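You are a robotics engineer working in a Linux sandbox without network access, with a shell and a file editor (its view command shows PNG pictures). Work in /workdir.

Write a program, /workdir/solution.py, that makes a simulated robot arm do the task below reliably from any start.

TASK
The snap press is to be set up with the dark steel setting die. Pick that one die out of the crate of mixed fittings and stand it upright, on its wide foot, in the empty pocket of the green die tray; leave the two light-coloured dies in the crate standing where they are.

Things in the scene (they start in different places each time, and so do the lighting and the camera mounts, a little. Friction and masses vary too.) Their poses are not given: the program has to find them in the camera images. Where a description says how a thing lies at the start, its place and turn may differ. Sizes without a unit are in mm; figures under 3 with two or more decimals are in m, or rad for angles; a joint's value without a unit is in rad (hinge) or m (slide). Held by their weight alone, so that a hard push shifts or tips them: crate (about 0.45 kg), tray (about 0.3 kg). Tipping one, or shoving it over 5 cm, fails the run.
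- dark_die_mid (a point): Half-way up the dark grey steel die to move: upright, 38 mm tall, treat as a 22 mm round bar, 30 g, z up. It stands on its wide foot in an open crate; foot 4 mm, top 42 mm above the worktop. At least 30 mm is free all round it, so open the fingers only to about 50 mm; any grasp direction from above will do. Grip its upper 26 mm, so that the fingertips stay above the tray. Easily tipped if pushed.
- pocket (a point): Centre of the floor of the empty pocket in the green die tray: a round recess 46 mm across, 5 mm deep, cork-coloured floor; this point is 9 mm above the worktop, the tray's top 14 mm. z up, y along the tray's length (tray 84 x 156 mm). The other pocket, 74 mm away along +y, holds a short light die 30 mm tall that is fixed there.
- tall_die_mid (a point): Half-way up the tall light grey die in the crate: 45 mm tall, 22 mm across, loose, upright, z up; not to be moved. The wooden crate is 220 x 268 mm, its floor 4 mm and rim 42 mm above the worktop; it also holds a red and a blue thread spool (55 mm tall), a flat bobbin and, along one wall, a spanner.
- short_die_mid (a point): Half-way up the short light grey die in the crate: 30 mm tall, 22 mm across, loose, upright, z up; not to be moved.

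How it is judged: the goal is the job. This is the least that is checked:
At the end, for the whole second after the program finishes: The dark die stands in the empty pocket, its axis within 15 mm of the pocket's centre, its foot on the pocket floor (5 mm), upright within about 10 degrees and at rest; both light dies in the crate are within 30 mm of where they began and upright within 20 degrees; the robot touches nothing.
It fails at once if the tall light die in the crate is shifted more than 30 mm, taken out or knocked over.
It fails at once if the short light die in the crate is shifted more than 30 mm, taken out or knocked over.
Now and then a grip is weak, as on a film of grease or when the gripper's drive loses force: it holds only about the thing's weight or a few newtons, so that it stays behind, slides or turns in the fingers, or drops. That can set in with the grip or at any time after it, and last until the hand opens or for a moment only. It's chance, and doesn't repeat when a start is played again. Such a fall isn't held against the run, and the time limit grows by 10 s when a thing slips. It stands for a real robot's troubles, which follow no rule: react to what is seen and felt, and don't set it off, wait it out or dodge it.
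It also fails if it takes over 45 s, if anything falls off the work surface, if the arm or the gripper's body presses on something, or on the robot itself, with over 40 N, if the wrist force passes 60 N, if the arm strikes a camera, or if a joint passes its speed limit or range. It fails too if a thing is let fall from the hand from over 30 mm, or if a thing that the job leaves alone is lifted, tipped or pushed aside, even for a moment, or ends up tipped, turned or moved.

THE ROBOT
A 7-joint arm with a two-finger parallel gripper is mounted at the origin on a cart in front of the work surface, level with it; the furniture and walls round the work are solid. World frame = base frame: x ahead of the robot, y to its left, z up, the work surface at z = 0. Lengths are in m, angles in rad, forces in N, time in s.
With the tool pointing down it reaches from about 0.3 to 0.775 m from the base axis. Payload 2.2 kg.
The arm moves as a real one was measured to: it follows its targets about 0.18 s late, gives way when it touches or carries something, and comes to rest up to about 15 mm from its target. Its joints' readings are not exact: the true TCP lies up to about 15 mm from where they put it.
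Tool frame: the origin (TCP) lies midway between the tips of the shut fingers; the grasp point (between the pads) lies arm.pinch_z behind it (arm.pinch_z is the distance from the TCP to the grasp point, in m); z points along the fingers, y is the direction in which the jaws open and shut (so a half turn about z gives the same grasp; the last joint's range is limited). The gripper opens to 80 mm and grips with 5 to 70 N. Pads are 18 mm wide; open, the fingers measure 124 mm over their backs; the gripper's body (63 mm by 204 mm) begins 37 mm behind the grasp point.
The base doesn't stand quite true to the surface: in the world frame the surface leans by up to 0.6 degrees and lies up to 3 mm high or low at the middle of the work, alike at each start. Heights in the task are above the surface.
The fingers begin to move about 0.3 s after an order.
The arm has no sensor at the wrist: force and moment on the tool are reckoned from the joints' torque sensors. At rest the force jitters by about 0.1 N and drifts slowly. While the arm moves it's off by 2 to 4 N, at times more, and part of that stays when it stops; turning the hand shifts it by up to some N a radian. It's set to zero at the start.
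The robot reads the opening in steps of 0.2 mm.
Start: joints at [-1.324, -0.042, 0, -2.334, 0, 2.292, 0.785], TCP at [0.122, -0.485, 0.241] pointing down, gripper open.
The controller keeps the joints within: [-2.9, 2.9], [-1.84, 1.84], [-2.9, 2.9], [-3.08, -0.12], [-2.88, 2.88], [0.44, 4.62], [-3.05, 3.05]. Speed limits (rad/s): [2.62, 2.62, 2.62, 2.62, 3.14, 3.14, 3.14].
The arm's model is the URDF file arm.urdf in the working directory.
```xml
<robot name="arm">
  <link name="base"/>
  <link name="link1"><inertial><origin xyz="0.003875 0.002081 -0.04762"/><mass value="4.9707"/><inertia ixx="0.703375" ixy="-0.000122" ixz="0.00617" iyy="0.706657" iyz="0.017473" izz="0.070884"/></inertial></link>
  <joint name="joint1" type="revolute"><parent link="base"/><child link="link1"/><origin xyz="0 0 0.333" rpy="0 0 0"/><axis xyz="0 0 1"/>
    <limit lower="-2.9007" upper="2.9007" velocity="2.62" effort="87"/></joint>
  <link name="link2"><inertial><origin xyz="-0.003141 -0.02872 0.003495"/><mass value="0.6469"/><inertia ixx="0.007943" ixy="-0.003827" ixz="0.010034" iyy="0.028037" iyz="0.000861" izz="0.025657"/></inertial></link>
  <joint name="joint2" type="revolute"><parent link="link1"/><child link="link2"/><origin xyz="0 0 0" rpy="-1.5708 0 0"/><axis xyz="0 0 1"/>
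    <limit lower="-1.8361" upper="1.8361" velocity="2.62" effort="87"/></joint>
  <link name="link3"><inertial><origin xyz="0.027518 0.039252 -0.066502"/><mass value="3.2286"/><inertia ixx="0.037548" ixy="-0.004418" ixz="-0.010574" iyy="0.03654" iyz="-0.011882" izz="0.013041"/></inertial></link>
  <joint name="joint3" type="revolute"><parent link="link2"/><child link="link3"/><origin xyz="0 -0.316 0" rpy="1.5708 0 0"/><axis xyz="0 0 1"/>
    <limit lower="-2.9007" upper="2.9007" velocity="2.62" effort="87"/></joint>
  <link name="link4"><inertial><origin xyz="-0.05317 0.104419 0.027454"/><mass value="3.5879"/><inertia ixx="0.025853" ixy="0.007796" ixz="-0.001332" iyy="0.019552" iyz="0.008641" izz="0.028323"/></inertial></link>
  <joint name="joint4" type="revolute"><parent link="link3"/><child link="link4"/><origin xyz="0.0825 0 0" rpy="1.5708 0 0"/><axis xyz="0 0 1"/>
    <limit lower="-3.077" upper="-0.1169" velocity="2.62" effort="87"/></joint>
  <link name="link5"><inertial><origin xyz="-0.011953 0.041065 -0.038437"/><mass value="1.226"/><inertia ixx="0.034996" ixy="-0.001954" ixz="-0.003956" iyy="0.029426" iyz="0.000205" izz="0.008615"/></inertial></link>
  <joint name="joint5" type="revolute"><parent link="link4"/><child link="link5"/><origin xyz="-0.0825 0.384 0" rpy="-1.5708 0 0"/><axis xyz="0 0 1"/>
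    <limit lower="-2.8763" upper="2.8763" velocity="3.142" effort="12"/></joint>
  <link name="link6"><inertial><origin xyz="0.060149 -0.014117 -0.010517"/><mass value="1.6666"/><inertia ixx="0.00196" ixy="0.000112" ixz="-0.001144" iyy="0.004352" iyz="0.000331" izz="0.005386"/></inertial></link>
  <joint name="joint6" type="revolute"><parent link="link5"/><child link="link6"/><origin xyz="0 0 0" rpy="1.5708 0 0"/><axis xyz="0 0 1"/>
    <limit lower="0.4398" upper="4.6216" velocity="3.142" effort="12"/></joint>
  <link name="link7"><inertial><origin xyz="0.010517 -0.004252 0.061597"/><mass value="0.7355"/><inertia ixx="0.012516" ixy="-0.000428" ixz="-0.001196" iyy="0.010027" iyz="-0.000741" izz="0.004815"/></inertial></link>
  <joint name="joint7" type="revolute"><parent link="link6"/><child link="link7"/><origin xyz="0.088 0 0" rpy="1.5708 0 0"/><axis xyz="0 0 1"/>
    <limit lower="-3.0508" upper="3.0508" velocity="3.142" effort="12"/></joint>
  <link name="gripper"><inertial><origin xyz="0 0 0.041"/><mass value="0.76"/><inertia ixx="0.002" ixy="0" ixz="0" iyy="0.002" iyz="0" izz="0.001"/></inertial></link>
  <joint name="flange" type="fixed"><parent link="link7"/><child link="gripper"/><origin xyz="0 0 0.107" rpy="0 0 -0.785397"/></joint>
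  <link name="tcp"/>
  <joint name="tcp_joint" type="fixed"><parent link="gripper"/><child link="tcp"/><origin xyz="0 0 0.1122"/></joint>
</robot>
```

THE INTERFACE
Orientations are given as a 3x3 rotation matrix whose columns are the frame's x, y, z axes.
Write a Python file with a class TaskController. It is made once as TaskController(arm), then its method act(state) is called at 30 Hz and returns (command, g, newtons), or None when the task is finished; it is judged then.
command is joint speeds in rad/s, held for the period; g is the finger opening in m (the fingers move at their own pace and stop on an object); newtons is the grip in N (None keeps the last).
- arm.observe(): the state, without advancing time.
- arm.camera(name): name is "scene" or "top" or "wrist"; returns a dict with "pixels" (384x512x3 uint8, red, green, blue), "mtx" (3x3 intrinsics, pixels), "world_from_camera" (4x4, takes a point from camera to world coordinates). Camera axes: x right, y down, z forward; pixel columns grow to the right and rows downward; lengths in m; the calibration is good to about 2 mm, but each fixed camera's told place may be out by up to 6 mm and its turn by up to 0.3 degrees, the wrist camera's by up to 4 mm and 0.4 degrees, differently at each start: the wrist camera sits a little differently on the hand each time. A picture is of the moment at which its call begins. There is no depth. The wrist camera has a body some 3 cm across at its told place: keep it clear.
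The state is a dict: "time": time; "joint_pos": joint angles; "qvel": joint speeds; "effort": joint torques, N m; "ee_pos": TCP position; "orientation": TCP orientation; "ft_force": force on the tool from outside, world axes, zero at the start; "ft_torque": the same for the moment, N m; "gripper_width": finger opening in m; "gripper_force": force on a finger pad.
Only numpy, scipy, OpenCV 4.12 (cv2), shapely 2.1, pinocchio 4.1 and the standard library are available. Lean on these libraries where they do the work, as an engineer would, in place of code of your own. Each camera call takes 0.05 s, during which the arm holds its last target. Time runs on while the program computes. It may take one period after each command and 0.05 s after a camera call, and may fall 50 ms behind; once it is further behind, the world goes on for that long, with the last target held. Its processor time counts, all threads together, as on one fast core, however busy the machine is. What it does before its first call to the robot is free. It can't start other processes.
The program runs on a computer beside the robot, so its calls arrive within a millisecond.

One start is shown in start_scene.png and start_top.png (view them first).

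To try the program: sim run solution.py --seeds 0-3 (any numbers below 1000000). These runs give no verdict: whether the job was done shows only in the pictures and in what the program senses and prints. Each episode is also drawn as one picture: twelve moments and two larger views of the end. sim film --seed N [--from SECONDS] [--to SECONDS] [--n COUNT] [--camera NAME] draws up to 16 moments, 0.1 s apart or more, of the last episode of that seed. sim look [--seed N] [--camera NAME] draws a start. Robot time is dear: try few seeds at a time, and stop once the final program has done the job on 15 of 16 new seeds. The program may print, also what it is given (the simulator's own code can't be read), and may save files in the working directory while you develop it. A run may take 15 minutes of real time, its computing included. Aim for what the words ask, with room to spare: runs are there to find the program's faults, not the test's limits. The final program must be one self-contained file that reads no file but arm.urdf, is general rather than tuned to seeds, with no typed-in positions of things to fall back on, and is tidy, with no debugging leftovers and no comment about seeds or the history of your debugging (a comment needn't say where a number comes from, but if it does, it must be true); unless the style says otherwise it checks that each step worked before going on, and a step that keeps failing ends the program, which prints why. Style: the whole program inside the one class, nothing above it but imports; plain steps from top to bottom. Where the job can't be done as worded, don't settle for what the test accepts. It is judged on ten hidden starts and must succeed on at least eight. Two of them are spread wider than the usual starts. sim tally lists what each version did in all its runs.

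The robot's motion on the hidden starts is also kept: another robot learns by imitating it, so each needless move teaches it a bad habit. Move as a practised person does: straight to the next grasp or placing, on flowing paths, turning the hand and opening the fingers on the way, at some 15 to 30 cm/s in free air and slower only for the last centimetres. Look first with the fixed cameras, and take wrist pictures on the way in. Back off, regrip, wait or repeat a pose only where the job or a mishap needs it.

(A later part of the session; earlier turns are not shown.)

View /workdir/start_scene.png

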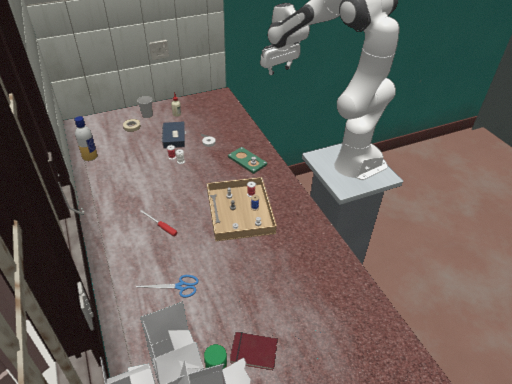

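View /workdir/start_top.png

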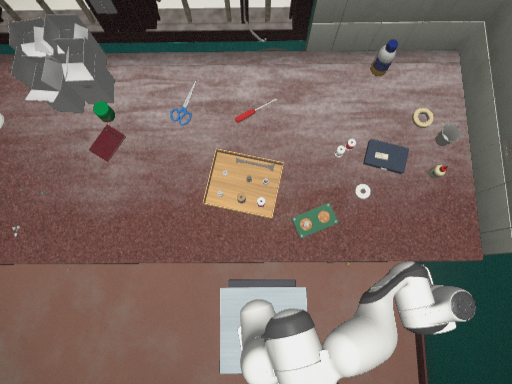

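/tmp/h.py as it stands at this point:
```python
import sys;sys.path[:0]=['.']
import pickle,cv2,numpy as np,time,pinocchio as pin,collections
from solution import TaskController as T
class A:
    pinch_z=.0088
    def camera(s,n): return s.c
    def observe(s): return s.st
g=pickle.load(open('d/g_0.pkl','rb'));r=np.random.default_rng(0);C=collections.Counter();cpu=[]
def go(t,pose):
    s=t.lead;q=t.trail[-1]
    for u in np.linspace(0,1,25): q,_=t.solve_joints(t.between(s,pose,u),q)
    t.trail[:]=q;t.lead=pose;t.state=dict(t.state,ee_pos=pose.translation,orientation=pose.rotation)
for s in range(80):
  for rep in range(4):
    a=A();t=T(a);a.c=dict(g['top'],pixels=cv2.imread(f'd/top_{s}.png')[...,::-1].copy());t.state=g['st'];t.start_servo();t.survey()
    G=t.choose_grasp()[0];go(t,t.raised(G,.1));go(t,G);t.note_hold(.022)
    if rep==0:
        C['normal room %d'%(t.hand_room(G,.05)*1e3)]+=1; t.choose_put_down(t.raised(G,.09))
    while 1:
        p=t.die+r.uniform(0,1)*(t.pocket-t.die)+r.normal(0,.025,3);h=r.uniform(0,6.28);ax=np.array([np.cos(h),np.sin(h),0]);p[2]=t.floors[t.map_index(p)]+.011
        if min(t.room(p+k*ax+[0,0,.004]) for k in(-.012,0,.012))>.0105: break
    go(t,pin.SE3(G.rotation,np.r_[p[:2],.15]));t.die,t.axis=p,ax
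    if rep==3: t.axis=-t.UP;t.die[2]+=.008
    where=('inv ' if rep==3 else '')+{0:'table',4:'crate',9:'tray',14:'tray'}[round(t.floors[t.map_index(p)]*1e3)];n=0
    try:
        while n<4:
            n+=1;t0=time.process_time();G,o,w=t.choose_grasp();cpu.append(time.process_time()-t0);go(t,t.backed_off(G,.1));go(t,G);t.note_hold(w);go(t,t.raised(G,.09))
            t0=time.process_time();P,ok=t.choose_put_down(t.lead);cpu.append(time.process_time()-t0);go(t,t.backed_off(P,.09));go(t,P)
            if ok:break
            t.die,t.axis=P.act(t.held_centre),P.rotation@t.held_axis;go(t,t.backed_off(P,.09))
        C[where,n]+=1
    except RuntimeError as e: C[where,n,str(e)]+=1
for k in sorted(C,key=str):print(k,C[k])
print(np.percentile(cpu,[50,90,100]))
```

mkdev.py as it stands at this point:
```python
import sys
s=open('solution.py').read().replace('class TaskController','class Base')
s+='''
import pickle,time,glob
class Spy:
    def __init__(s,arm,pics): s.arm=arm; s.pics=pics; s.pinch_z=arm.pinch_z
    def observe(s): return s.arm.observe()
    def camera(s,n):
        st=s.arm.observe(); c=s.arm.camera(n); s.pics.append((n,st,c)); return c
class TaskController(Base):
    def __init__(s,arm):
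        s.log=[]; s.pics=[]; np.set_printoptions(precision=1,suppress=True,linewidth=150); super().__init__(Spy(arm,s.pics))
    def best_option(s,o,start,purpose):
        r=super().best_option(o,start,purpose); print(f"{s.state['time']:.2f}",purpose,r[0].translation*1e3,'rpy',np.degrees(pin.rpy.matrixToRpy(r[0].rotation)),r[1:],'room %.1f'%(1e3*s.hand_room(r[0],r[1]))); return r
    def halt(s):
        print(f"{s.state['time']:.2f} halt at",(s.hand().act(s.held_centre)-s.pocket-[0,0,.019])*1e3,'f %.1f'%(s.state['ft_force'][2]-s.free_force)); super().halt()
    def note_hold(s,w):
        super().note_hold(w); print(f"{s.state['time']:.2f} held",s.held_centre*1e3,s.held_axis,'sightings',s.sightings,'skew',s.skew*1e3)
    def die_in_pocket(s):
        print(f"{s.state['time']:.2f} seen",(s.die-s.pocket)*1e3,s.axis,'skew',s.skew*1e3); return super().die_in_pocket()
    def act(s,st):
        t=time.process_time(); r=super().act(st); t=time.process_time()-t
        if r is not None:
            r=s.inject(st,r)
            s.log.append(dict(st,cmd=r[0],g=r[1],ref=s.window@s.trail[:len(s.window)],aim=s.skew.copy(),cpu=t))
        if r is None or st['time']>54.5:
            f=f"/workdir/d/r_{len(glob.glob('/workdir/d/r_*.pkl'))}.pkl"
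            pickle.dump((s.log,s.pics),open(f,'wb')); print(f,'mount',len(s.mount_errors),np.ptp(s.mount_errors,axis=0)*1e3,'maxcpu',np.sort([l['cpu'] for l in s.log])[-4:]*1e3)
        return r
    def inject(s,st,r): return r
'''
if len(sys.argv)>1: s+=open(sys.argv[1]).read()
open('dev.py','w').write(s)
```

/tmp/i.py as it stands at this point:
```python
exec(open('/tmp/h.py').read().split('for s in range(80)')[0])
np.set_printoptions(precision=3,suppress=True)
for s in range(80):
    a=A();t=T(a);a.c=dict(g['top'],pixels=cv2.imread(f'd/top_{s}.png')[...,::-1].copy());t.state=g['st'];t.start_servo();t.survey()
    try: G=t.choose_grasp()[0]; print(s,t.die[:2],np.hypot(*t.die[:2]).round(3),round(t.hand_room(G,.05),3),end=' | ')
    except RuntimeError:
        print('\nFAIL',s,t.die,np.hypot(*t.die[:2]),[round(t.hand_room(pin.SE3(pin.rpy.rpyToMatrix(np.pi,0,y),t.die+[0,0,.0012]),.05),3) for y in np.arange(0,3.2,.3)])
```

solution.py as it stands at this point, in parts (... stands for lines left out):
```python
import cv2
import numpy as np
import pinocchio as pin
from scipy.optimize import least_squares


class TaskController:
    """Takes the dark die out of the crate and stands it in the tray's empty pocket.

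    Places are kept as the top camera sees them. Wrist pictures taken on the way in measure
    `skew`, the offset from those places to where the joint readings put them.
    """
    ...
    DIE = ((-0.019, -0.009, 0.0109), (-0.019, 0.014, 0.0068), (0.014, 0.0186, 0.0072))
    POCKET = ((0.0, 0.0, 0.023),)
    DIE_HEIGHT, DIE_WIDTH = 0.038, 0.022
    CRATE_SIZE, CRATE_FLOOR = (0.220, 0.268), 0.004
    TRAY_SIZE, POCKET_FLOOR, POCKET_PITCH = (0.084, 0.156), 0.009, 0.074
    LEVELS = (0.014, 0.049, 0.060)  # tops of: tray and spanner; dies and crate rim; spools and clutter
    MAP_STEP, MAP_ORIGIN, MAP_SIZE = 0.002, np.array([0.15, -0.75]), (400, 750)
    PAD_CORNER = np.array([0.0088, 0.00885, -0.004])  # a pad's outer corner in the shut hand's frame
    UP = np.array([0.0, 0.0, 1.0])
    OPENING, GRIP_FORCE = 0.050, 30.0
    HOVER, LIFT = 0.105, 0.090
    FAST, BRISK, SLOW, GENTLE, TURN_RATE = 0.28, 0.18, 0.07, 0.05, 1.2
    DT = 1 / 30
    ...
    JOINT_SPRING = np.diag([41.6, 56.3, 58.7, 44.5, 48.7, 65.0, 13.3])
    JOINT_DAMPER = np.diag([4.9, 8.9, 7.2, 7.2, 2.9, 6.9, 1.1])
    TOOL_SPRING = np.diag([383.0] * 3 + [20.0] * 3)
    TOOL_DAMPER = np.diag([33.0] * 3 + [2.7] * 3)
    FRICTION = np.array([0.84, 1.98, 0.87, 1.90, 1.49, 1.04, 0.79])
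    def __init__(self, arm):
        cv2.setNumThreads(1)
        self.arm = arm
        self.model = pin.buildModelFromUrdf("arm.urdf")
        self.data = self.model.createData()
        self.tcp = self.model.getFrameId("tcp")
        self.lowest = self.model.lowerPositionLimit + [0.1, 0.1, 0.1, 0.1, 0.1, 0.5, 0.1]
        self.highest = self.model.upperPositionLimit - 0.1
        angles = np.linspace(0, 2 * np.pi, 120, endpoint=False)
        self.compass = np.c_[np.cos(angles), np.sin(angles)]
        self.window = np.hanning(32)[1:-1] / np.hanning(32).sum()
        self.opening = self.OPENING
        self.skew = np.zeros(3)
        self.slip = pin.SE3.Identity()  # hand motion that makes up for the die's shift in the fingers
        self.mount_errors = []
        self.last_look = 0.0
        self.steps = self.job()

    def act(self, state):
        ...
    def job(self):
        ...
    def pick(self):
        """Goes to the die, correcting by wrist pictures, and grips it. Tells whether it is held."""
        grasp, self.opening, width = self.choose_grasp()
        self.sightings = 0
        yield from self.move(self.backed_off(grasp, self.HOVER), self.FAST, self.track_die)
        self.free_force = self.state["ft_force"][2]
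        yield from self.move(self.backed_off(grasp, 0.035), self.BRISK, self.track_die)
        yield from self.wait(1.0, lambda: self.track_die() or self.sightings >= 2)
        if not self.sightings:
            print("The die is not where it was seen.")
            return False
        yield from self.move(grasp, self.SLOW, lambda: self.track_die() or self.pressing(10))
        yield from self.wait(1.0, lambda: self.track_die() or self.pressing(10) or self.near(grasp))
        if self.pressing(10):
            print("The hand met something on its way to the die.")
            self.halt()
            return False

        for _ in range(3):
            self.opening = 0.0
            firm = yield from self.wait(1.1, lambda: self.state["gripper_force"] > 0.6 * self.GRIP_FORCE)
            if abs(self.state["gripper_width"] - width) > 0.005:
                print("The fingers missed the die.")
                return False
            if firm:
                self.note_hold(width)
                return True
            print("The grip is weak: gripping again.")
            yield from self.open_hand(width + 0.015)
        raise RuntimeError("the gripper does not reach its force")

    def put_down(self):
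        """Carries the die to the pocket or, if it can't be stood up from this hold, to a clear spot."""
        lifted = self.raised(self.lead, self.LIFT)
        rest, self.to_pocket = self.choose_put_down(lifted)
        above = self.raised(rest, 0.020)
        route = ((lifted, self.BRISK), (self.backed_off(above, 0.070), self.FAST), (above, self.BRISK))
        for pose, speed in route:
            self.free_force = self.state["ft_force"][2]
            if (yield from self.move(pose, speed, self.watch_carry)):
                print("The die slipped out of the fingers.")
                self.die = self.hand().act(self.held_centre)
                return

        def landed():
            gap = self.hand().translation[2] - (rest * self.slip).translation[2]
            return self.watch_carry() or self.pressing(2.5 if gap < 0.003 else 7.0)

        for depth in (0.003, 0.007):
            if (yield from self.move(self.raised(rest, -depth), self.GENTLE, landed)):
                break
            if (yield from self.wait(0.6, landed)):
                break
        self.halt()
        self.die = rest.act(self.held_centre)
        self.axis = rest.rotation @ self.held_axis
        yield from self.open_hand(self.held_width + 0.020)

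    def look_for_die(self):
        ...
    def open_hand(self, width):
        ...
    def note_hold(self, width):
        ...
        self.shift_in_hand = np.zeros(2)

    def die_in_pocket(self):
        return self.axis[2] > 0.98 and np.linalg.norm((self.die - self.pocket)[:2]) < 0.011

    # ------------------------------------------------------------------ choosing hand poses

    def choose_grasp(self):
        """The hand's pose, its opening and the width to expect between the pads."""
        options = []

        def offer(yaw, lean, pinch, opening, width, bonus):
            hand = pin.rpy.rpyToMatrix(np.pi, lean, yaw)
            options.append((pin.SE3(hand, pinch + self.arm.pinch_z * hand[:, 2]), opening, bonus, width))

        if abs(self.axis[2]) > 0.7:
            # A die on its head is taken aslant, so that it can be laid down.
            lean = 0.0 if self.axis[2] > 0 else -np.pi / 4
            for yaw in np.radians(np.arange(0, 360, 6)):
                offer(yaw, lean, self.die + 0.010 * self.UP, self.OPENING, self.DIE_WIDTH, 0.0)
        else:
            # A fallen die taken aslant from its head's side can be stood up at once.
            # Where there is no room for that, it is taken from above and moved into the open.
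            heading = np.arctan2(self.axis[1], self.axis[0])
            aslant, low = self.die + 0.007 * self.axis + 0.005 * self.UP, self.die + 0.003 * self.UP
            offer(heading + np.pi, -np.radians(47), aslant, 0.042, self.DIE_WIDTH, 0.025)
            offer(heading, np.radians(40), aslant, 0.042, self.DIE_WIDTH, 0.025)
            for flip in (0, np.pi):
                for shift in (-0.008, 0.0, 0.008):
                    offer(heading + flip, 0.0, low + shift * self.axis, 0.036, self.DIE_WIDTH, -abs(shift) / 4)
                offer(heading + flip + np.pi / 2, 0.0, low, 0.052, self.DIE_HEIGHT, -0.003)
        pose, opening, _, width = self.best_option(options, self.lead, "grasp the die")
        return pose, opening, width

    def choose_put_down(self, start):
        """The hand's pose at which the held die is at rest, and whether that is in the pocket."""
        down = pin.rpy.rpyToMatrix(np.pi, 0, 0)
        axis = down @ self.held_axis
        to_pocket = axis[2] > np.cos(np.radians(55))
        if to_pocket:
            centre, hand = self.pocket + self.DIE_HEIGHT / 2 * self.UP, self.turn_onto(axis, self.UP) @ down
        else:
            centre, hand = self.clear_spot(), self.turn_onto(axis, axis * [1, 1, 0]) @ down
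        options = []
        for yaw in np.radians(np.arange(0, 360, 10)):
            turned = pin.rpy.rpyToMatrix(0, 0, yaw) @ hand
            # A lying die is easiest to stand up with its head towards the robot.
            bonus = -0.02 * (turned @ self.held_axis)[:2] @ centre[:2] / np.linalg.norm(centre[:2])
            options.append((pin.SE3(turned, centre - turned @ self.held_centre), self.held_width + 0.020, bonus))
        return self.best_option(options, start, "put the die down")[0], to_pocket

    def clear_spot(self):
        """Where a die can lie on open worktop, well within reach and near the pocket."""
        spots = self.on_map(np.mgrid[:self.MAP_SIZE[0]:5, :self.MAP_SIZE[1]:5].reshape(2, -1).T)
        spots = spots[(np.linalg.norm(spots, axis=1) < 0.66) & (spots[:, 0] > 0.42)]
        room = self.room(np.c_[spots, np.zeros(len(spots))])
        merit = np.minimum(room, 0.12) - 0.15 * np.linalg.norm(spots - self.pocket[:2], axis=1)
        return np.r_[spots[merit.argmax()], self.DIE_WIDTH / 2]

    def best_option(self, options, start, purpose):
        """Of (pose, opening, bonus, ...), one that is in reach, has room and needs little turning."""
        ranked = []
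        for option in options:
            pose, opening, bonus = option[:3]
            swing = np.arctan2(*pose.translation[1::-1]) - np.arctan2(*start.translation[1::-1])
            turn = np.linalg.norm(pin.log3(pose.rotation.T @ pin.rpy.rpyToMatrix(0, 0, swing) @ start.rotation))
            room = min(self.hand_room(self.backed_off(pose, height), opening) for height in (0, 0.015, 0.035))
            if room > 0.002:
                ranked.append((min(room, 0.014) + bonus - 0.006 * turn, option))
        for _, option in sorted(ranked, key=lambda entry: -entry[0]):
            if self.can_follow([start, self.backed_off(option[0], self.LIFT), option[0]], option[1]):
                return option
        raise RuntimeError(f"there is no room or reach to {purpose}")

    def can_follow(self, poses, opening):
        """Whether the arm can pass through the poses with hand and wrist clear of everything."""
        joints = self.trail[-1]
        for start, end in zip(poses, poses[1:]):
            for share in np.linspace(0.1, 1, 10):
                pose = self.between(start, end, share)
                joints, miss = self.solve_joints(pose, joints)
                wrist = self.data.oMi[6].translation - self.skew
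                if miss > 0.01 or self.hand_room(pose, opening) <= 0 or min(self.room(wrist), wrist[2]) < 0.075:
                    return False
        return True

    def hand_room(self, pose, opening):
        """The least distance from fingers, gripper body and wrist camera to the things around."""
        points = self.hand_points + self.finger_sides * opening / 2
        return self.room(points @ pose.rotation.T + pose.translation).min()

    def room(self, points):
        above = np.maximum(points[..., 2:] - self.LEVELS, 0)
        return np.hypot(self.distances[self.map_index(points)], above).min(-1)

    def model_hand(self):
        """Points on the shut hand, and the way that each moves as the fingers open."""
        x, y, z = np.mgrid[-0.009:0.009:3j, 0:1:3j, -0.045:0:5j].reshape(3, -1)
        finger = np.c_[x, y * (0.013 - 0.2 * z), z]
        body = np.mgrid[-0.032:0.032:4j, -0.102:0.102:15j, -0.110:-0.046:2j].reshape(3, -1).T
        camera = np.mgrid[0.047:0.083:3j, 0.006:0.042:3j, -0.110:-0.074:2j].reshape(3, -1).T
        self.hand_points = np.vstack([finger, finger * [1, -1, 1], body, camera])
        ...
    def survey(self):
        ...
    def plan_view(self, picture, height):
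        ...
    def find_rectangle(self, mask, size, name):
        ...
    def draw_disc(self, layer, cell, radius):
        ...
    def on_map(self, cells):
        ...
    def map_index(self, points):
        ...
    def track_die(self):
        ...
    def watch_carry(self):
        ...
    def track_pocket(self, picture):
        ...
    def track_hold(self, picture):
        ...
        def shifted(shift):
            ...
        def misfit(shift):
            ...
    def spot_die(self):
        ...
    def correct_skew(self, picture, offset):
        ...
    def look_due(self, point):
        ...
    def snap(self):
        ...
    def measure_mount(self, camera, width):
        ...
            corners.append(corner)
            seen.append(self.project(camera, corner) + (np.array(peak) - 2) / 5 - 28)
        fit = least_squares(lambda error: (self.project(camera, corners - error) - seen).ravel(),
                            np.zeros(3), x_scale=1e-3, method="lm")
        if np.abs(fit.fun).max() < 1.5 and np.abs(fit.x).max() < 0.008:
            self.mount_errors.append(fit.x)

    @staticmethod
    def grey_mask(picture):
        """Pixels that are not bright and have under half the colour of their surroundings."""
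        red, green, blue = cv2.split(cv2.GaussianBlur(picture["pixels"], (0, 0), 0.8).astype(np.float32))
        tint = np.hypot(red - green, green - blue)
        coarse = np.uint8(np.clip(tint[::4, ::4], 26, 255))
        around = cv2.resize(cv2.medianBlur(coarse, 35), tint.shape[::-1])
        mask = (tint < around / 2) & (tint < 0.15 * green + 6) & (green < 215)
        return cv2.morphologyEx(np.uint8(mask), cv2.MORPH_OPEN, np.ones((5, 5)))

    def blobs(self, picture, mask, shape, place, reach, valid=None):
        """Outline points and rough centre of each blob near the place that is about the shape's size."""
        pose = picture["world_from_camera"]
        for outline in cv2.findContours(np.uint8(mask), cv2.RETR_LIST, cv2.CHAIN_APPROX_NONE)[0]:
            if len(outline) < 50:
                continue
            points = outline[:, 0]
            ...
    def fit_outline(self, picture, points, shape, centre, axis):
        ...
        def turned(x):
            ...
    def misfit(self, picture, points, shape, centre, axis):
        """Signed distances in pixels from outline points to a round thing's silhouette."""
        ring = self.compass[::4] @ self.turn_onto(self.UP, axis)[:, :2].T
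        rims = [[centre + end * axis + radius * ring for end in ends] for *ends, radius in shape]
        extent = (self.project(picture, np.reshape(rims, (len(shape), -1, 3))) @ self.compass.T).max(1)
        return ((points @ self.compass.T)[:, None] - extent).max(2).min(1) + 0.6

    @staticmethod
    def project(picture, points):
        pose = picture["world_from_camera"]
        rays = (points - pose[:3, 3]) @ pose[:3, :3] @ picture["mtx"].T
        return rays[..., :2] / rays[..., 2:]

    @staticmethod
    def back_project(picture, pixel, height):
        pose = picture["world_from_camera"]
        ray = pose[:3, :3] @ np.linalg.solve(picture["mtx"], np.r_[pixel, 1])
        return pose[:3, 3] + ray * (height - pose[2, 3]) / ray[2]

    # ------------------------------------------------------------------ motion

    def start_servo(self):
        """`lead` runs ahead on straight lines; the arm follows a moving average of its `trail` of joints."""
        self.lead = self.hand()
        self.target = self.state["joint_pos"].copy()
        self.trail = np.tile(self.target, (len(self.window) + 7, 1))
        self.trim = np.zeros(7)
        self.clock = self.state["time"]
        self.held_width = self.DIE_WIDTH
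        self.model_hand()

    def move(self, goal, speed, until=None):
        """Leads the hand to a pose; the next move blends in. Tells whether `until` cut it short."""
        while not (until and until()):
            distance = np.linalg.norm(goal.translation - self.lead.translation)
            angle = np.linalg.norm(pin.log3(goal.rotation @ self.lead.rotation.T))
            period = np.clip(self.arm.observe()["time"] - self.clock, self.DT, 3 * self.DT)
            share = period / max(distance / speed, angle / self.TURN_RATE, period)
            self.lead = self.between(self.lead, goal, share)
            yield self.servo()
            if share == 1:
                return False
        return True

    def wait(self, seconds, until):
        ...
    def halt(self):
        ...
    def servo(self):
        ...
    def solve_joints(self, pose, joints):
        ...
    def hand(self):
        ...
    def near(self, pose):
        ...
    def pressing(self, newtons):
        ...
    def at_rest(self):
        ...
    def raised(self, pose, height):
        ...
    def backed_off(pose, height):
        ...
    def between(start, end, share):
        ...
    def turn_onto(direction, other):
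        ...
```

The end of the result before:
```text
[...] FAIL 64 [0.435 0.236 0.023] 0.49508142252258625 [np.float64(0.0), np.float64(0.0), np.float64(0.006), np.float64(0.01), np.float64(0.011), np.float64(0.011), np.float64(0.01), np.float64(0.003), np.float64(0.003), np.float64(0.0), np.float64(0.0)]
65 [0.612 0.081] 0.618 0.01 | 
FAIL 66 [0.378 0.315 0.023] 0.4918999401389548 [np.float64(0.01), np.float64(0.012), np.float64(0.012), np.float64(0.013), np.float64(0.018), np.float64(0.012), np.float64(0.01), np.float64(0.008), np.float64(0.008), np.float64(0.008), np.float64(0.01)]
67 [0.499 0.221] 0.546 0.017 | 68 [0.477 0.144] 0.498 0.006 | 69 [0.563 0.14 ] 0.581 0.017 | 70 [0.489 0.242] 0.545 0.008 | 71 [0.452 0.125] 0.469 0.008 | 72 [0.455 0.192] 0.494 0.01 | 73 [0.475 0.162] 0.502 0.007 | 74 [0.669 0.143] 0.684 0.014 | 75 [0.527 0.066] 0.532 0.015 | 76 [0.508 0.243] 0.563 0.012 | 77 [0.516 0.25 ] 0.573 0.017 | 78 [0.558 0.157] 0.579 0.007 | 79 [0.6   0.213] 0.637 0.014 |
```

```bash
cd /workdir; python - <<'E'
s=open('solution.py').read()
def R(a,b):
    global s
    assert s.count(a)==1,a
    s=s.replace(a,b)
a=s.index("    @staticmethod\n    def between"); b=s.index("    @staticmethod\n    def turn_onto")
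s=s[:a]+'''    @staticmethod
    def towards(start, end, share):
        """A share of the way to a pose: straight, but bowed outwards where that would crowd the base."""
        here, there = start.translation[:2], end.translation[:2]
        point = start.translation + share * (end.translation - start.translation)
        crowding = np.clip((0.40 - LineString([here, there]).distance(Point(0, 0))) / 0.1, 0, 1)
        radius = (1 - share) * np.linalg.norm(here) + share * np.linalg.norm(there)
        point[:2] *= 1 + crowding * (radius / np.linalg.norm(point[:2]) - 1)
        return pin.SE3(pin.exp3(share * pin.log3(end.rotation @ start.rotation.T)) @ start.rotation, point)

'''+s[b:]
R("import least_squares\n","import least_squares\nfrom shapely import LineString, Point\n")
R("self.between(self.lead, goal, share)","self.towards(self.lead, goal, share)")
R('''        joints = self.trail[-1]
        for start, end in zip(poses, poses[1:]):
            for share in np.linspace(0.1, 1, 10):
                pose = self.between(start, end, share)
''','''        joints, pose = self.trail[-1], poses[0]
        for goal in poses[1:]:
            for steps_left in range(12, 0, -1):
                pose = self.towards(pose, goal, 1 / steps_left)
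''')
R("min(room, 0.014) + bonus - 0.006 * turn","min(room, 0.012) + bonus - 0.003 * turn")
R("`lead` runs ahead on straight lines;","`lead` runs ahead from pose to pose;")
open('solution.py','w').write(s)
E
sed -i 's/for u in np.linspace(0,1,25): q,_=t.solve_joints(t.between(s,pose,u),q)/for u in range(25,0,-1): s=t.towards(s,pose,1\/u);q,_=t.solve_joints(s,q)/' /tmp/h.py; python /tmp/h.py
```

```text
('crate', 1, 'there is no room or reach to grasp the die') 37
('crate', 2) 8
('crate', 2, 'there is no room or reach to put the die down') 3
('crate', 3) 1
('crate', 3, 'there is no room or reach to put the die down') 1
('crate', 4) 6
('inv crate', 1, 'there is no room or reach to grasp the die') 13
('inv crate', 3) 1
('inv table', 1, 'there is no room or reach to put the die down') 1
('inv table', 2) 24
('inv table', 3) 3
('inv table', 3, 'there is no room or reach to put the die down') 1
('inv table', 4) 14
('inv tray', 2) 9
('inv tray', 2, 'there is no room or reach to grasp the die') 1
('inv tray', 3) 1
('inv tray', 3, 'there is no room or reach to put the die down') 1
('inv tray', 4) 11
('table', 1) 34
('table', 1, 'there is no room or reach to grasp the die') 9
('table', 2) 24
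('table', 2, 'there is no room or reach to put the die down') 2
('table', 3) 1
('table', 4) 56
('tray', 1) 26
('tray', 1, 'there is no room or reach to put the die down') 1
('tray', 2) 10
('tray', 2, 'there is no room or reach to put the die down') 4
('tray', 4) 17
normal room 10 29
normal room 11 10
normal room 12 20
normal room 13 3
normal room 14 3
normal room 15 3
normal room 16 1
normal room 20 1
normal room 21 1
normal room 6 2
normal room 7 2
normal room 8 2
normal room 9 3
[0.01062166 0.01393658 0.03700736]
```

```bash
cd /workdir; cat > /tmp/j.py <<'E'
exec(open('/tmp/h.py').read().split('for s in range(80)')[0])
a=A();t=T(a);a.c=g['top'];t.state=g['st'];t.start_servo();t.survey();t.distances[:]=1;q0=t.trail[-1].copy();L0=t.lead
print('heading  ',''.join('%8d'%h for h in range(-180,180,20)))
for R in(.38,.44,.5,.56,.62,.68):
  for flip,lean in((np.pi,-47),(0,40)):
    row=''
    for h in np.radians(range(-180,180,20)):
        t.trail[:]=q0;t.lead=L0;go(t,pin.SE3(np.diag([1.,-1,-1]),np.array([R,0,.13])))
        G=pin.SE3(pin.rpy.rpyToMatrix(np.pi,np.radians(lean),h+flip),np.array([R,0,.01]))
        q=t.trail[-1];p=t.lead;why='ok';mx=0
        for goal in(t.backed_off(G,.09),G):
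            for u in range(12,0,-1):
                p=t.towards(p,goal,1/u);q2,m=t.solve_joints(p,q);mx=max(mx,abs(q2-q).max());q=q2
                if why=='ok':
                    if m>.01: why='L'+''.join(str(j+1) for j in range(7) if q[j]<=t.lowest[j] or q[j]>=t.highest[j])
                    elif t.data.oMi[6].translation[2]<.075: why='wrist'
        row+='%8s'%(why+('%.1f'%mx if why=='ok' else ''))
    print(R,'%4d'%lean,row)
E
python /tmp/j.py
```

```text
heading       -180    -160    -140    -120    -100     -80     -60     -40     -20       0      20      40      60      80     100     120     140     160
0.38  -47       L4      L4   ok0.4   ok0.4   ok0.3   ok0.3   ok0.4   ok0.4   ok0.4   ok0.4      L7      L7      L7      L7      L7      L7      L7      L4
0.38   40       L5      L4   ok0.2   ok0.1   ok0.1   ok0.1   ok0.1   ok0.1   ok0.1   ok0.1   ok0.1   ok0.1   ok0.1   ok0.1   ok0.1   ok0.1   ok0.2   ok0.2
0.44  -47       L4   ok0.6   ok0.4   ok0.4   ok0.3   ok0.3   ok0.4   ok0.4   ok0.4   ok0.4      L7      L7      L7      L7      L7      L7      L7      L7
0.44   40       L5   ok0.2   ok0.2   ok0.1   ok0.1   ok0.1   ok0.1   ok0.1   ok0.1   ok0.1   ok0.1   ok0.1   ok0.1   ok0.1   ok0.1   ok0.1   ok0.2   ok0.2
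0.5  -47    ok0.2   ok0.6   ok0.4   ok0.3   ok0.3   ok0.3   ok0.3   ok0.3   ok0.4   ok0.4      L7      L7      L7      L7      L7      L7      L7      L7
0.5   40       L5   ok0.2   ok0.2   ok0.1   ok0.1   ok0.1   ok0.1   ok0.1   ok0.1   ok0.1   ok0.1   ok0.1   ok0.1   ok0.1   ok0.1   ok0.1   ok0.2   ok0.2
0.56  -47    ok0.2   ok0.6   ok0.4   ok0.3   ok0.3   ok0.3   ok0.3   ok0.3       L       L      L7      L7      L7      L7      L7      L7      L7      L7
0.56   40       L5   ok0.3   ok0.2   ok0.1   ok0.1   ok0.1   ok0.1   ok0.1   ok0.2   ok0.2   ok0.2   ok0.1   ok0.1   ok0.1   ok0.1   ok0.1   ok0.2   ok0.2
0.62  -47    ok0.1   ok0.8   ok0.3   ok0.3   ok0.3   ok0.3   ok0.3       L      L4      L4      L4      L7      L7      L7      L7      L7      L7      L7
0.62   40       L5   ok0.3   ok0.2   ok0.1   ok0.1   ok0.1   ok0.1   ok0.5       L       L       L      L4   ok0.1   ok0.1   ok0.1   ok0.1   ok0.2   ok0.2
0.68  -47    ok0.1   ok0.5   ok0.3   ok0.2   ok0.2   ok0.2       L       L      L4      L4      L4       L      L7      L7      L7      L7      L7      L7
0.68   40       L5   ok0.3   ok0.2   ok0.1   ok0.1   ok0.1       L       L       L       L       L       L       L   ok0.1   ok0.1   ok0.1   ok0.2   ok0.2
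```

```bash
cd /workdir; sed 's/for s in range(80)/for s in range(6)/; s/            if ok:break/            print(s,rep,where,n,t.die.round(2),t.axis.round(2),np.degrees(pin.rpy.matrixToRpy(G.rotation)).round(),w,t.held_axis.round(2),ok,t.trail[-1].round(1))\n            if ok:break/' /tmp/h.py > /tmp/k.py; python /tmp/k.py
```

```text
0 0 table 1 [0.46 0.03 0.01] [-0.88  0.47  0.  ] [180.  -0.  62.] 0.038 [-0. -1. -0.] False [-0.4  0.7  0.1 -1.9 -0.1  2.6 -0.6]
0 0 table 2 [ 0.59 -0.17  0.01] [-0.94  0.34  0.  ] [180.  -0.  70.] 0.038 [ 0. -1. -0.] False [-0.4  0.7  0.1 -1.9 -0.1  2.6 -0.6]
0 0 table 3 [ 0.59 -0.17  0.01] [-0.94  0.34  0.  ] [180.  -0.  70.] 0.038 [ 0. -1. -0.] False [-0.4  0.7  0.1 -1.9 -0.1  2.6 -0.6]
0 0 table 4 [ 0.59 -0.17  0.01] [-0.94  0.34  0.  ] [180.  -0.  70.] 0.038 [ 0. -1. -0.] False [-0.4  0.7  0.1 -1.9 -0.1  2.6 -0.6]
0 1 crate 1 [0.51 0.07 0.02] [-0.75 -0.66  0.  ] [180.   0.  41.] 0.022 [-1.  0.  0.] False [-0.3  0.7  0.  -1.9 -0.   2.6  0.7]
0 1 crate 2 [ 0.59 -0.17  0.01] [-0.98  0.17  0.  ] [-180.  -47.  -10.] 0.022 [-0.68  0.   -0.73] True [-0.5  0.8 -0.  -1.7 -0.1  1.7  0.7]
0 2 table 1 [ 0.44 -0.06  0.01] [-0.59 -0.81  0.  ] [180.  -0.  54.] 0.022 [-1. -0. -0.] False [-0.3  0.7  0.  -1.9 -0.   2.6  0.7]
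0 2 table 2 [ 0.59 -0.17  0.01] [-0.98  0.17  0.  ] [-180.  -47.  -10.] 0.022 [-0.68  0.   -0.73] True [-0.5  0.8  0.  -1.7 -0.1  1.7  0.7]
0 3 inv tray 1 [ 0.44 -0.14  0.03] [-0. -0. -1.] [-180.  -45. -144.] 0.022 [-0.71 -0.    0.71] False [-0.1  1.   0.  -1.3 -0.6  1.7  0.3]
0 3 inv tray 2 [ 0.59 -0.17  0.01] [-0.77 -0.64  0.  ] [180. -47.  40.] 0.022 [-0.68 -0.   -0.73] True [-0.4  0.7  0.  -1.9 -0.5  1.9  0.4]
1 0 table 1 [0.52 0.14 0.01] [-0.63  0.78  0.  ] [180.  -0.  39.] 0.038 [ 0. -1. -0.] False [-0.3  0.8  0.1 -1.8 -0.2  2.6 -0.5]
1 0 table 2 [ 0.63 -0.14  0.01] [-0.94  0.34  0.  ] [180.  40. 160.] 0.022 [ 0.77  0.   -0.64] True [-0.5  0.8  0.2 -1.6 -0.1  1.6 -2.2]
1 1 table 1 [0.54 0.07 0.01] [-0.78  0.63  0.  ] [180.  -0.  51.] 0.038 [-0. -1. -0.] False [-0.3  0.8  0.1 -1.8 -0.2  2.6 -0.5]
1 1 table 2 [ 0.63 -0.14  0.01] [-0.94  0.34  0.  ] [180.  40. 160.] 0.022 [ 0.77  0.   -0.64] True [-0.5  0.8  0.2 -1.6 -0.1  1.6 -2.2]
1 2 table 1 [0.49 0.14 0.01] [-0.3   0.95  0.  ] [180.  -0.  17.] 0.038 [ 0. -1. -0.] False [-0.4  0.8  0.1 -1.8 -0.2  2.6 -0.5]
1 2 table 2 [ 0.63 -0.14  0.01] [-0.94  0.34  0.  ] [180.  40. 160.] 0.022 [ 0.77  0.   -0.64] True [-0.5  0.8  0.2 -1.6 -0.1  1.6 -2.2]
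1 3 inv table 1 [0.53 0.03 0.02] [-0. -0. -1.] [180. -45.  54.] 0.022 [-0.71 -0.    0.71] False [-0.   1.1  0.  -1.2 -0.6  1.7  0.2]
1 3 inv table 2 [ 0.63 -0.14  0.01] [-0.64 -0.77  0.  ] [180. -47.  50.] 0.022 [-0.68  0.   -0.73] True [-0.2  0.7  0.  -1.8 -0.3  1.8  0.6]
2 0 table 1 [ 0.59 -0.    0.01] [-1.  0.  0.] [-180.  -47.   -0.] 0.022 [-0.68  0.   -0.73] True [-1.4  1.   0.9 -2.   0.1  2.7  2.2]
2 1 table 1 [0.62 0.05 0.01] [-0.97  0.25  0.  ] [180.  -0.  76.] 0.038 [ 0. -1. -0.] False [-0.6  0.4  0.1 -2.5 -0.3  2.9 -0.5]
2 1 table 2 [ 0.42 -0.18  0.01] [-0.87  0.5   0.  ] [180.   0.  60.] 0.038 [-0. -1. -0.] False [-0.6  0.4  0.1 -2.5 -0.3  2.9 -0.5]
2 1 table 3 [ 0.42 -0.18  0.01] [-0.87  0.5   0.  ] [180.   0.  60.] 0.038 [-0. -1. -0.] False [-0.6  0.4  0.1 -2.5 -0.3  2.9 -0.5]
2 1 table 4 [ 0.42 -0.18  0.01] [-0.87  0.5   0.  ] [180.   0.  60.] 0.038 [-0. -1. -0.] False [-0.6  0.4  0.1 -2.5 -0.3  2.9 -0.5]
2 2 table 1 [ 0.63 -0.09  0.01] [-0.86  0.51  0.  ] [180.  -0.  59.] 0.038 [-0. -1. -0.] False [-0.6  0.4  0.1 -2.5 -0.3  2.9 -0.5]
2 2 table 2 [ 0.42 -0.18  0.01] [-0.87  0.5   0.  ] [180.   0.  60.] 0.038 [-0. -1. -0.] False [-0.6  0.4  0.1 -2.5 -0.3  2.9 -0.5]
2 2 table 3 [ 0.42 -0.18  0.01] [-0.87  0.5   0.  ] [180.   0.  60.] 0.038 [-0. -1. -0.] False [-0.6  0.4  0.1 -2.5 -0.3  2.9 -0.5]
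2 2 table 4 [ 0.42 -0.18  0.01] [-0.87  0.5   0.  ] [180.   0.  60.] 0.038 [-0. -1. -0.] False [-0.6  0.4  0.1 -2.5 -0.3  2.9 -0.5]
2 3 inv table 1 [ 0.55 -0.07  0.02] [-0. -0. -1.] [180. -45.  24.] 0.022 [-0.71 -0.    0.71] False [-0.6  0.8  0.1 -1.8  0.1  1.8  0.9]
2 3 inv table 2 [ 0.42 -0.18  0.01] [-0.77  0.64  0.  ] [180.   0. -40.] 0.022 [-1.  0. -0.] False [-0.5  0.4  0.1 -2.5 -0.2  2.9  1. ]
2 3 inv table 3 [ 0.42 -0.18  0.01] [-0.87  0.5   0.  ] [180.   0. -30.] 0.022 [-1. -0. -0.] False [-0.5  0.4  0.1 -2.5 -0.2  2.9  1. ]
2 3 inv table 4 [ 0.42 -0.18  0.01] [-0.87  0.5   0.  ] [180.   0. -30.] 0.022 [-1. -0. -0.] False [-0.5  0.4  0.1 -2.5 -0.2  2.9  1. ]
3 0 tray 1 [ 0.51 -0.15  0.02] [ 0.99 -0.12  0.  ] [180.  40.  -7.] 0.022 [ 0.77  0.   -0.64] True [-0.6  0.4  0.2 -2.4  2.6  2.6 -2.3]
3 1 tray 1 [ 0.47 -0.13  0.02] [ 0.44 -0.9   0.  ] [180.  40. -64.] 0.022 [ 0.77 -0.   -0.64] True [-0.6  0.4  0.1 -2.4  2.6  2.5 -2.2]
3 2 table 1 [0.44 0.06 0.01] [-0.1   0.99  0.  ] [180.   0. -84.] 0.022 [-1. -0. -0.] False [-0.4  0.8  0.2 -1.7 -0.2  2.5  1. ]
3 2 table 2 [ 0.64 -0.16  0.01] [-0.94  0.34  0.  ] [180.   0. -20.] 0.022 [-1.  0. -0.] False [-0.4  0.8  0.2 -1.7 -0.2  2.5  1. ]
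3 2 table 3 [ 0.64 -0.16  0.01] [-0.94  0.34  0.  ] [180.   0. -20.] 0.022 [-1.  0. -0.] False [-0.4  0.8  0.2 -1.7 -0.2  2.5  1. ]
3 2 table 4 [ 0.64 -0.16  0.01] [-0.94  0.34  0.  ] [180.   0. -20.] 0.022 [-1.  0. -0.] False [-0.4  0.8  0.2 -1.7 -0.2  2.5  1. ]
3 3 inv table 1 [ 0.49 -0.01  0.02] [-0. -0. -1.] [180. -45.  66.] 0.022 [-0.71 -0.    0.71] False [-0.1  1.1  0.  -1.1 -0.6  1.7  0.1]
3 3 inv table 2 [ 0.64 -0.16  0.01] [-0.64 -0.77  0.  ] [180.   0.  50.] 0.022 [-1.  0. -0.] False [-0.2  0.8 -0.  -1.7  0.   2.5  0.7]
4 0 table 1 [0.49 0.02 0.01] [ 0.05 -1.    0.  ] [180.  -0.  93.] 0.022 [-1.  0. -0.] False [-0.3  0.7  0.1 -2.  -0.1  2.7  0.7]
4 0 table 2 [ 0.6  -0.12  0.01] [-1.  0.  0.] [-180.  -47.   -0.] 0.022 [-0.68  0.   -0.73] True [-0.2  0.7 -0.  -1.9 -0.1  1.9  0.7]
4 1 table 1 [0.46 0.03 0.01] [-0.85  0.52  0.  ] [180.  -0.  59.] 0.038 [-0. -1. -0.] False [-0.3  0.7  0.1 -1.9 -0.2  2.6 -0.5]
4 1 table 2 [ 0.6  -0.12  0.01] [-0.94  0.34  0.  ] [180.  -0.  70.] 0.038 [ 0. -1. -0.] False [-0.3  0.7  0.1 -1.9 -0.2  2.6 -0.5]
4 1 table 3 [ 0.6  -0.12  0.01] [-0.94  0.34  0.  ] [180.  -0.  70.] 0.038 [ 0. -1. -0.] False [-0.3  0.7  0.1 -1.9 -0.2  2.6 -0.5]
4 1 table 4 [ 0.6  -0.12  0.01] [-0.94  0.34  0.  ] [180.  -0.  70.] 0.038 [ 0. -1. -0.] False [-0.3  0.7  0.1 -1.9 -0.2  2.6 -0.5]
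4 3 inv tray 1 [ 0.44 -0.13  0.03] [-0. -0. -1.] [180. -45.  24.] 0.022 [-0.71 -0.    0.71] False [-0.4  0.9  0.  -1.5  0.6  1.9  1.4]
4 3 inv tray 2 [ 0.6  -0.12  0.01] [-0.17  0.98  0.  ] [180.   0. -80.] 0.022 [-1.  0. -0.] False [-0.2  0.7  0.  -1.9 -0.   2.6  1. ]
4 3 inv tray 3 [ 0.6  -0.12  0.01] [-0.94  0.34  0.  ] [180.   0. -20.] 0.022 [-1.  0. -0.] False [-0.2  0.7  0.  -1.9 -0.   2.6  1. ]
4 3 inv tray 4 [ 0.6  -0.12  0.01] [-0.94  0.34  0.  ] [180.   0. -20.] 0.022 [-1.  0. -0.] False [-0.2  0.7  0.  -1.9 -0.   2.6  1. ]
5 0 table 1 [ 0.52 -0.01  0.01] [-0.36  0.93  0.  ] [180.  -0. 111.] 0.022 [ 1. -0. -0.] False [-0.3  0.4  0.1 -2.6 -0.3  3.  -1.9]
5 0 table 2 [ 0.42 -0.06  0.01] [-0.94  0.34  0.  ] [180.  -0. 160.] 0.022 [ 1.  0. -0.] False [-0.3  0.4  0.1 -2.6 -0.3  3.  -1.9]
5 0 table 3 [ 0.42 -0.06  0.01] [-0.94  0.34  0.  ] [180.  -0. 160.] 0.022 [ 1.  0. -0.] False [-0.4  0.4  0.1 -2.6 -0.3  3.  -1.9]
5 0 table 4 [ 0.42 -0.06  0.01] [-0.94  0.34  0.  ] [180.  -0. 160.] 0.022 [ 1.  0. -0.] False [-0.4  0.4  0.1 -2.6 -0.4  3.  -1.9]
5 2 table 1 [0.57 0.01 0.01] [0.34 0.94 0.  ] [180.  -0.  70.] 0.022 [1. 0. 0.] False [-0.4  0.4  0.1 -2.6 -0.3  3.  -1.9]
5 2 table 2 [ 0.42 -0.06  0.01] [-0.94  0.34  0.  ] [180.  -0. 160.] 0.022 [ 1.  0. -0.] False [-0.4  0.4  0.1 -2.6 -0.4  3.  -1.9]
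5 2 table 3 [ 0.42 -0.06  0.01] [-0.94  0.34  0.  ] [180.  -0. 160.] 0.022 [ 1.  0. -0.] False [-0.4  0.4  0.1 -2.6 -0.4  3.  -1.9]
5 2 table 4 [ 0.42 -0.06  0.01] [-0.94  0.34  0.  ] [180.  -0. 160.] 0.022 [ 1.  0. -0.] False [-0.4  0.4  0.2 -2.6 -0.4  3.  -1.9]
5 3 inv tray 1 [ 0.56 -0.22  0.03] [-0. -0. -1.] [180. -45.  48.] 0.022 [-0.71 -0.    0.71] False [-0.2  0.7  0.1 -2.  -0.2  1.9  0.7]
5 3 inv tray 2 [ 0.42 -0.06  0.01] [-0.98 -0.17  0.  ] [180. -47.  10.] 0.022 [-0.68  0.   -0.73] True [-0.6  0.9  0.  -1.4  0.3  1.7  1.2]
('crate', 1, 'there is no room or reach to grasp the die') 1
('crate', 2) 1
('inv table', 2) 1
('inv table', 3, 'there is no room or reach to put the die down') 1
('inv table', 4) 1
('inv tray', 2) 2
('inv tray', 4) 1
('table', 1) 1
('table', 2) 5
('table', 4) 7
('tray', 1) 2
('tray', 1, 'there is no room or reach to put the die down') 1
normal room 10 2
normal room 11 2
normal room 13 1
normal room 9 1
[0.01080736 0.0129153  0.02777587]
```

```bash
cd /workdir; python - <<'E'
s=open('solution.py').read()
def R(a,b):
    global s
    assert s.count(a)==1,a
    s=s.replace(a,b)
a=s.index("    def choose_grasp(self)"); b=s.index("    def hand_room(")
s=s[:a]+'''    def choose_grasp(self):
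        options = []
        if abs(self.axis[2]) > 0.7:
            # A die on its head is taken aslant, so that it can be laid down.
            lean = 0.0 if self.axis[2] > 0 else -np.pi / 4
            for yaw in np.radians(np.arange(0, 360, 6)):
                options.append(self.grasp_at(self.die + 0.010 * self.UP, yaw, lean, self.OPENING))
        else:
            # A fallen die with no room for a slanting grasp is taken from above and moved into the open.
            options += self.slanting_grasps(self.die, self.axis)
            heading, pinch = np.arctan2(self.axis[1], self.axis[0]), self.die + 0.003 * self.UP
            for yaw in (heading, heading + np.pi):
                for askew in (-0.25, 0.0, 0.25):
                    for shift in (-0.008, 0.0, 0.008):
                        options.append(self.grasp_at(pinch + shift * self.axis, yaw + askew, 0.0, 0.038,
                                                     bonus=-abs(shift) / 4 - abs(askew) / 80))
                options.append(self.grasp_at(pinch, yaw + np.pi / 2, 0.0, 0.052, self.DIE_HEIGHT, -0.003))
        return self.best_option(options, self.lead, "grasp the die")

    def slanting_grasps(self, centre, axis):
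        """Grasps of a lying die from its head's side, out of which it can be stood up."""
        heading, pinch = np.arctan2(axis[1], axis[0]), centre + 0.007 * axis + 0.005 * self.UP
        return [self.grasp_at(pinch, heading + np.pi, np.radians(-45), 0.042, bonus=0.025),
                self.grasp_at(pinch, heading, np.radians(40), 0.042, bonus=0.023)]

    def grasp_at(self, pinch, yaw, lean, opening, width=DIE_WIDTH, bonus=0.0):
        hand = pin.rpy.rpyToMatrix(np.pi, lean, yaw)
        return Option(pose=pin.SE3(hand, pinch + self.arm.pinch_z * hand[:, 2]), opening=opening, width=width,
                      bonus=bonus, then=[])

    def choose_put_down(self, start):
        """Upright in the pocket if this hold allows it, else lying where it can be taken aslant."""
        down = pin.rpy.rpyToMatrix(np.pi, 0, 0)
        axis = down @ self.held_axis
        self.to_pocket = axis[2] > np.cos(np.radians(55))
        if self.to_pocket:
            centres, hand = [self.pocket + self.DIE_HEIGHT / 2 * self.UP], self.turn_onto(axis, self.UP) @ down
        else:
            centres, hand = self.clear_spots(), self.turn_onto(axis, axis * [1, 1, 0]) @ down
        options = []
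        for centre in centres:
            for yaw in np.radians(np.arange(0, 360, 6 if self.to_pocket else 20)):
                turned = pin.rpy.rpyToMatrix(0, 0, yaw) @ hand
                then = [] if self.to_pocket else self.slanting_grasps(centre, turned @ self.held_axis)[:1]
                options.append(Option(pose=pin.SE3(turned, centre - turned @ self.held_centre),
                                      opening=self.held_width + 0.020, bonus=0.0, then=then))
        return self.best_option(options, start, "put the die down")

    def clear_spots(self):
        """Three places where a die can lie on open worktop, well within reach and near the pocket."""
        spots = self.on_map(np.mgrid[:self.MAP_SIZE[0]:15, :self.MAP_SIZE[1]:15].reshape(2, -1).T)
        spots = spots[(np.linalg.norm(spots, axis=1) < 0.66) & (spots[:, 0] > 0.40)]
        spots = np.c_[spots, np.full(len(spots), self.DIE_WIDTH / 2)]
        merit = np.minimum(self.room(spots), 0.12) - 0.15 * np.linalg.norm(spots - self.pocket, axis=1)
        return spots[np.argsort(-merit)[:3]]

    def best_option(self, options, start, purpose):
        """The option within reach that has most room and needs least turning, with its `via` poses."""
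        for option in options:
            swing = pin.rpy.rpyToMatrix(0, 0, self.bearing(option.pose) - self.bearing(start))
            turn = np.linalg.norm(pin.log3(option.pose.rotation.T @ swing @ start.rotation))
            option.room = min(self.hand_room(self.backed_off(step.pose, height), step.opening)
                              for step in [option] + option.then for height in (0, 0.015, 0.035))
            option.merit = min(option.room, 0.012) + option.bonus - 0.003 * turn
        for option in sorted(options, key=lambda option: -option.merit):
            if option.room < 0.002:
                continue
            above = self.backed_off(option.pose, self.LIFT)
            # Where the short way round would run the last joint out, the hand unwinds half-way there.
            unwound = self.raised(self.towards(start, above, 0.5), 0.02)
            unwound.rotation = pin.rpy.rpyToMatrix(np.pi, 0, self.bearing(unwound))
            after = [pose for step in option.then for pose in (above, self.backed_off(step.pose, self.LIFT), step.pose)]
            for option.via in ([], [unwound]):
                if self.can_follow([start, *option.via, above, option.pose, *after], option.opening):
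                    return option
        raise RuntimeError(f"there is no room or reach to {purpose}")

    def can_follow(self, poses, opening):
        """Whether the arm can pass through the poses with hand and wrist clear of everything."""
        joints, pose = self.trail[-1], poses[0]
        for goal in poses[1:]:
            for steps_left in range(12, 0, -1):
                pose = self.towards(pose, goal, 1 / steps_left)
                joints, miss = self.solve_joints(pose, joints)
                wrist = self.data.oMi[6].translation - self.skew
                if miss > 0.01 or self.hand_room(pose, opening) <= 0 or min(self.room(wrist), wrist[2]) < 0.065:
                    return False
        return True

'''+s[b:]
R("import cv2\n","from types import SimpleNamespace as Option\n\nimport cv2\n")
R('''        self.lowest = self.model.lowerPositionLimit + [0.1, 0.1, 0.1, 0.1, 0.1, 0.5, 0.1]
        self.highest = self.model.upperPositionLimit - 0.1
''','''        self.lowest = self.model.lowerPositionLimit + [0.1, 0.1, 0.1, 0.1, 0.9, 0.5, 0.1]
        self.highest = self.model.upperPositionLimit - [0.1, 0.1, 0.1, 0.4, 0.9, 0.5, 0.1]
''')
R('''        grasp, self.opening, width = self.choose_grasp()
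        self.sightings = 0
        yield from self.move(self.backed_off(grasp, self.HOVER), self.FAST, self.track_die)
''','''        choice = self.choose_grasp()
        grasp, width, self.opening = choice.pose, choice.width, choice.opening
        self.sightings = 0
        for pose in (*choice.via, self.backed_off(grasp, self.HOVER)):
            yield from self.move(pose, self.FAST, self.track_die)
''')
R('''        rest, self.to_pocket = self.choose_put_down(lifted)
        above = self.raised(rest, 0.020)
        route = ((lifted, self.BRISK), (self.backed_off(above, 0.070), self.FAST), (above, self.BRISK))
        for pose, speed in route:
''','''        choice = self.choose_put_down(lifted)
        rest, above = choice.pose, self.raised(choice.pose, 0.020)
        crossing = [(pose, self.FAST) for pose in (*choice.via, self.backed_off(above, self.LIFT - 0.020))]
        for pose, speed in ((lifted, self.BRISK), *crossing, (above, self.BRISK)):
''')
R('''    @staticmethod
    def turn_onto''','''    @staticmethod
    def bearing(pose):
        return np.arctan2(pose.translation[1], pose.translation[0])

    @staticmethod
    def turn_onto''')
open('solution.py','w').write(s)
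s=open('/tmp/h.py').read()
s=s.replace("t.choose_grasp()[0];","t.choose_grasp();C['normal via',len(G.via)]+=1;G=G.pose;").replace("G,o,w=t.choose_grasp();","c=t.choose_grasp();G,w=c.pose,c.width;[go(t,v) for v in c.via];").replace("P,ok=t.choose_put_down(t.lead);","c=t.choose_put_down(t.lead);P,ok=c.pose,t.to_pocket;[go(t,v) for v in c.via];")
open('/tmp/h.py','w').write(s)
s=open('mkdev.py').read()
s=s.replace("r[0].translation","r.pose.translation").replace("r[0].rotation)),r[1:],'room %.1f'%(1e3*s.hand_room(r[0],r[1]))","r.pose.rotation)),'via',len(r.via),'room %.1f'%(1e3*r.room)")
open('mkdev.py','w').write(s)
E
python /tmp/h.py
```

```text
Traceback (most recent call last):
  File "/tmp/h.py", line 18, in <module>
    C['normal room %d'%(t.hand_room(G,.05)*1e3)]+=1; t.choose_put_down(t.raised(G,.09))
                                                     ~~~~~~~~~~~~~~~~~^^^^^^^^^^^^^^^^^
  File "/workdir/solution.py", line 225, in choose_put_down
    return self.best_option(options, start, "put the die down")
           ~~~~~~~~~~~~~~~~^^^^^^^^^^^^^^^^^^^^^^^^^^^^^^^^^^^^
  File "/workdir/solution.py", line 254, in best_option
    raise RuntimeError(f"there is no room or reach to {purpose}")
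RuntimeError: there is no room or reach to put the die down
```

```bash
cd /workdir; cat > /tmp/i.py <<'E'
exec(open('/tmp/h.py').read().split('for s in range(80)')[0])
np.set_printoptions(precision=3,suppress=True)
for s in range(80):
    a=A();t=T(a);a.c=dict(g['top'],pixels=cv2.imread(f'd/top_{s}.png')[...,::-1].copy());t.state=g['st'];t.start_servo();t.survey()
    c=t.choose_grasp();G=c.pose;go(t,t.raised(G,.1));go(t,G);t.note_hold(.022)
    try: t.choose_put_down(t.raised(G,.09))
    except RuntimeError:
        print(s,t.die,t.pocket,t.trail[-1],len(c.via),pin.rpy.matrixToRpy(G.rotation),t.held_axis)
E
python /tmp/i.py
```

```text
32 [0.566 0.285 0.023] [ 0.446 -0.061  0.009] [ 1.538  1.545 -1.359 -1.777  1.598  1.806  2.951] 1 [ 3.142 -0.     1.99 ] [ 0.  0. -1.]
```

```bash
cd /workdir; python - <<'E'
s=open('solution.py').read()
def R(a,b):
    global s
    assert s.count(a)==1,a
    s=s.replace(a,b)
R('''    @staticmethod
    def towards(start, end, share):''','''    def towards(self, start, end, share):''')
R('''        return pin.SE3(pin.exp3(share * pin.log3(end.rotation @ start.rotation.T)) @ start.rotation, point)
''','''        swing = pin.rpy.rpyToMatrix(0, 0, self.bearing(point) - self.bearing(start.translation))
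        return pin.SE3(swing @ start.rotation @ pin.exp3(share * self.wrist_turn(start, end)), point)

    def wrist_turn(self, start, end):
        """The turn of the hand between two poses, less what the base's swing brings with it."""
        swing = pin.rpy.rpyToMatrix(0, 0, self.bearing(end.translation) - self.bearing(start.translation))
        return pin.log3((swing @ start.rotation).T @ end.rotation)
''')
R('''    def bearing(pose):
        return np.arctan2(pose.translation[1], pose.translation[0])''','''    def bearing(vector):
        return np.arctan2(vector[1], vector[0])''')
R("self.bearing(unwound)","self.bearing(unwound.translation)")
R('''            swing = pin.rpy.rpyToMatrix(0, 0, self.bearing(option.pose) - self.bearing(start))
            turn = np.linalg.norm(pin.log3(option.pose.rotation.T @ swing @ start.rotation))
''','''            turn = np.linalg.norm(self.wrist_turn(start, option.pose))
''')
R("angle = np.linalg.norm(pin.log3(goal.rotation @ self.lead.rotation.T))","angle = np.linalg.norm(self.wrist_turn(self.lead, goal))")
R("heading, pinch = np.arctan2(self.axis[1], self.axis[0])","heading, pinch = self.bearing(self.axis)")
R("heading, pinch = np.arctan2(axis[1], axis[0])","heading, pinch = self.bearing(axis)")
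R('''                if miss > 0.01 or self.hand_room(pose, opening) <= 0 or min(self.room(wrist), wrist[2]) < 0.065:
''','''                if miss > 0.01 or np.any((joints <= self.lowest) | (joints >= self.highest)):
                    return False
                if self.hand_room(pose, opening) <= 0 or min(self.room(wrist), wrist[2]) < 0.065:
''')
open('solution.py','w').write(s)
E
python /tmp/i.py; python /tmp/h.py
```

```text
('crate', 1, 'there is no room or reach to grasp the die') 30
('crate', 1, 'there is no room or reach to put the die down') 2
('crate', 2) 24
('inv crate', 1, 'there is no room or reach to grasp the die') 13
('inv crate', 1, 'there is no room or reach to put the die down') 1
('inv table', 1, 'there is no room or reach to put the die down') 1
('inv table', 2) 42
('inv tray', 2) 23
('normal via', 0) 320
('table', 1) 31
('table', 1, 'there is no room or reach to grasp the die') 8
('table', 1, 'there is no room or reach to put the die down') 4
('table', 2) 81
('table', 2, 'there is no room or reach to put the die down') 2
('tray', 1) 26
('tray', 1, 'there is no room or reach to put the die down') 1
('tray', 2) 29
('tray', 2, 'there is no room or reach to put the die down') 2
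normal room 10 29
normal room 11 10
normal room 12 20
normal room 13 3
normal room 14 3
normal room 15 3
normal room 16 1
normal room 20 1
normal room 21 1
normal room 6 2
normal room 7 2
normal room 8 2
normal room 9 3
[0.01479034 0.08789497 0.80588312]
```

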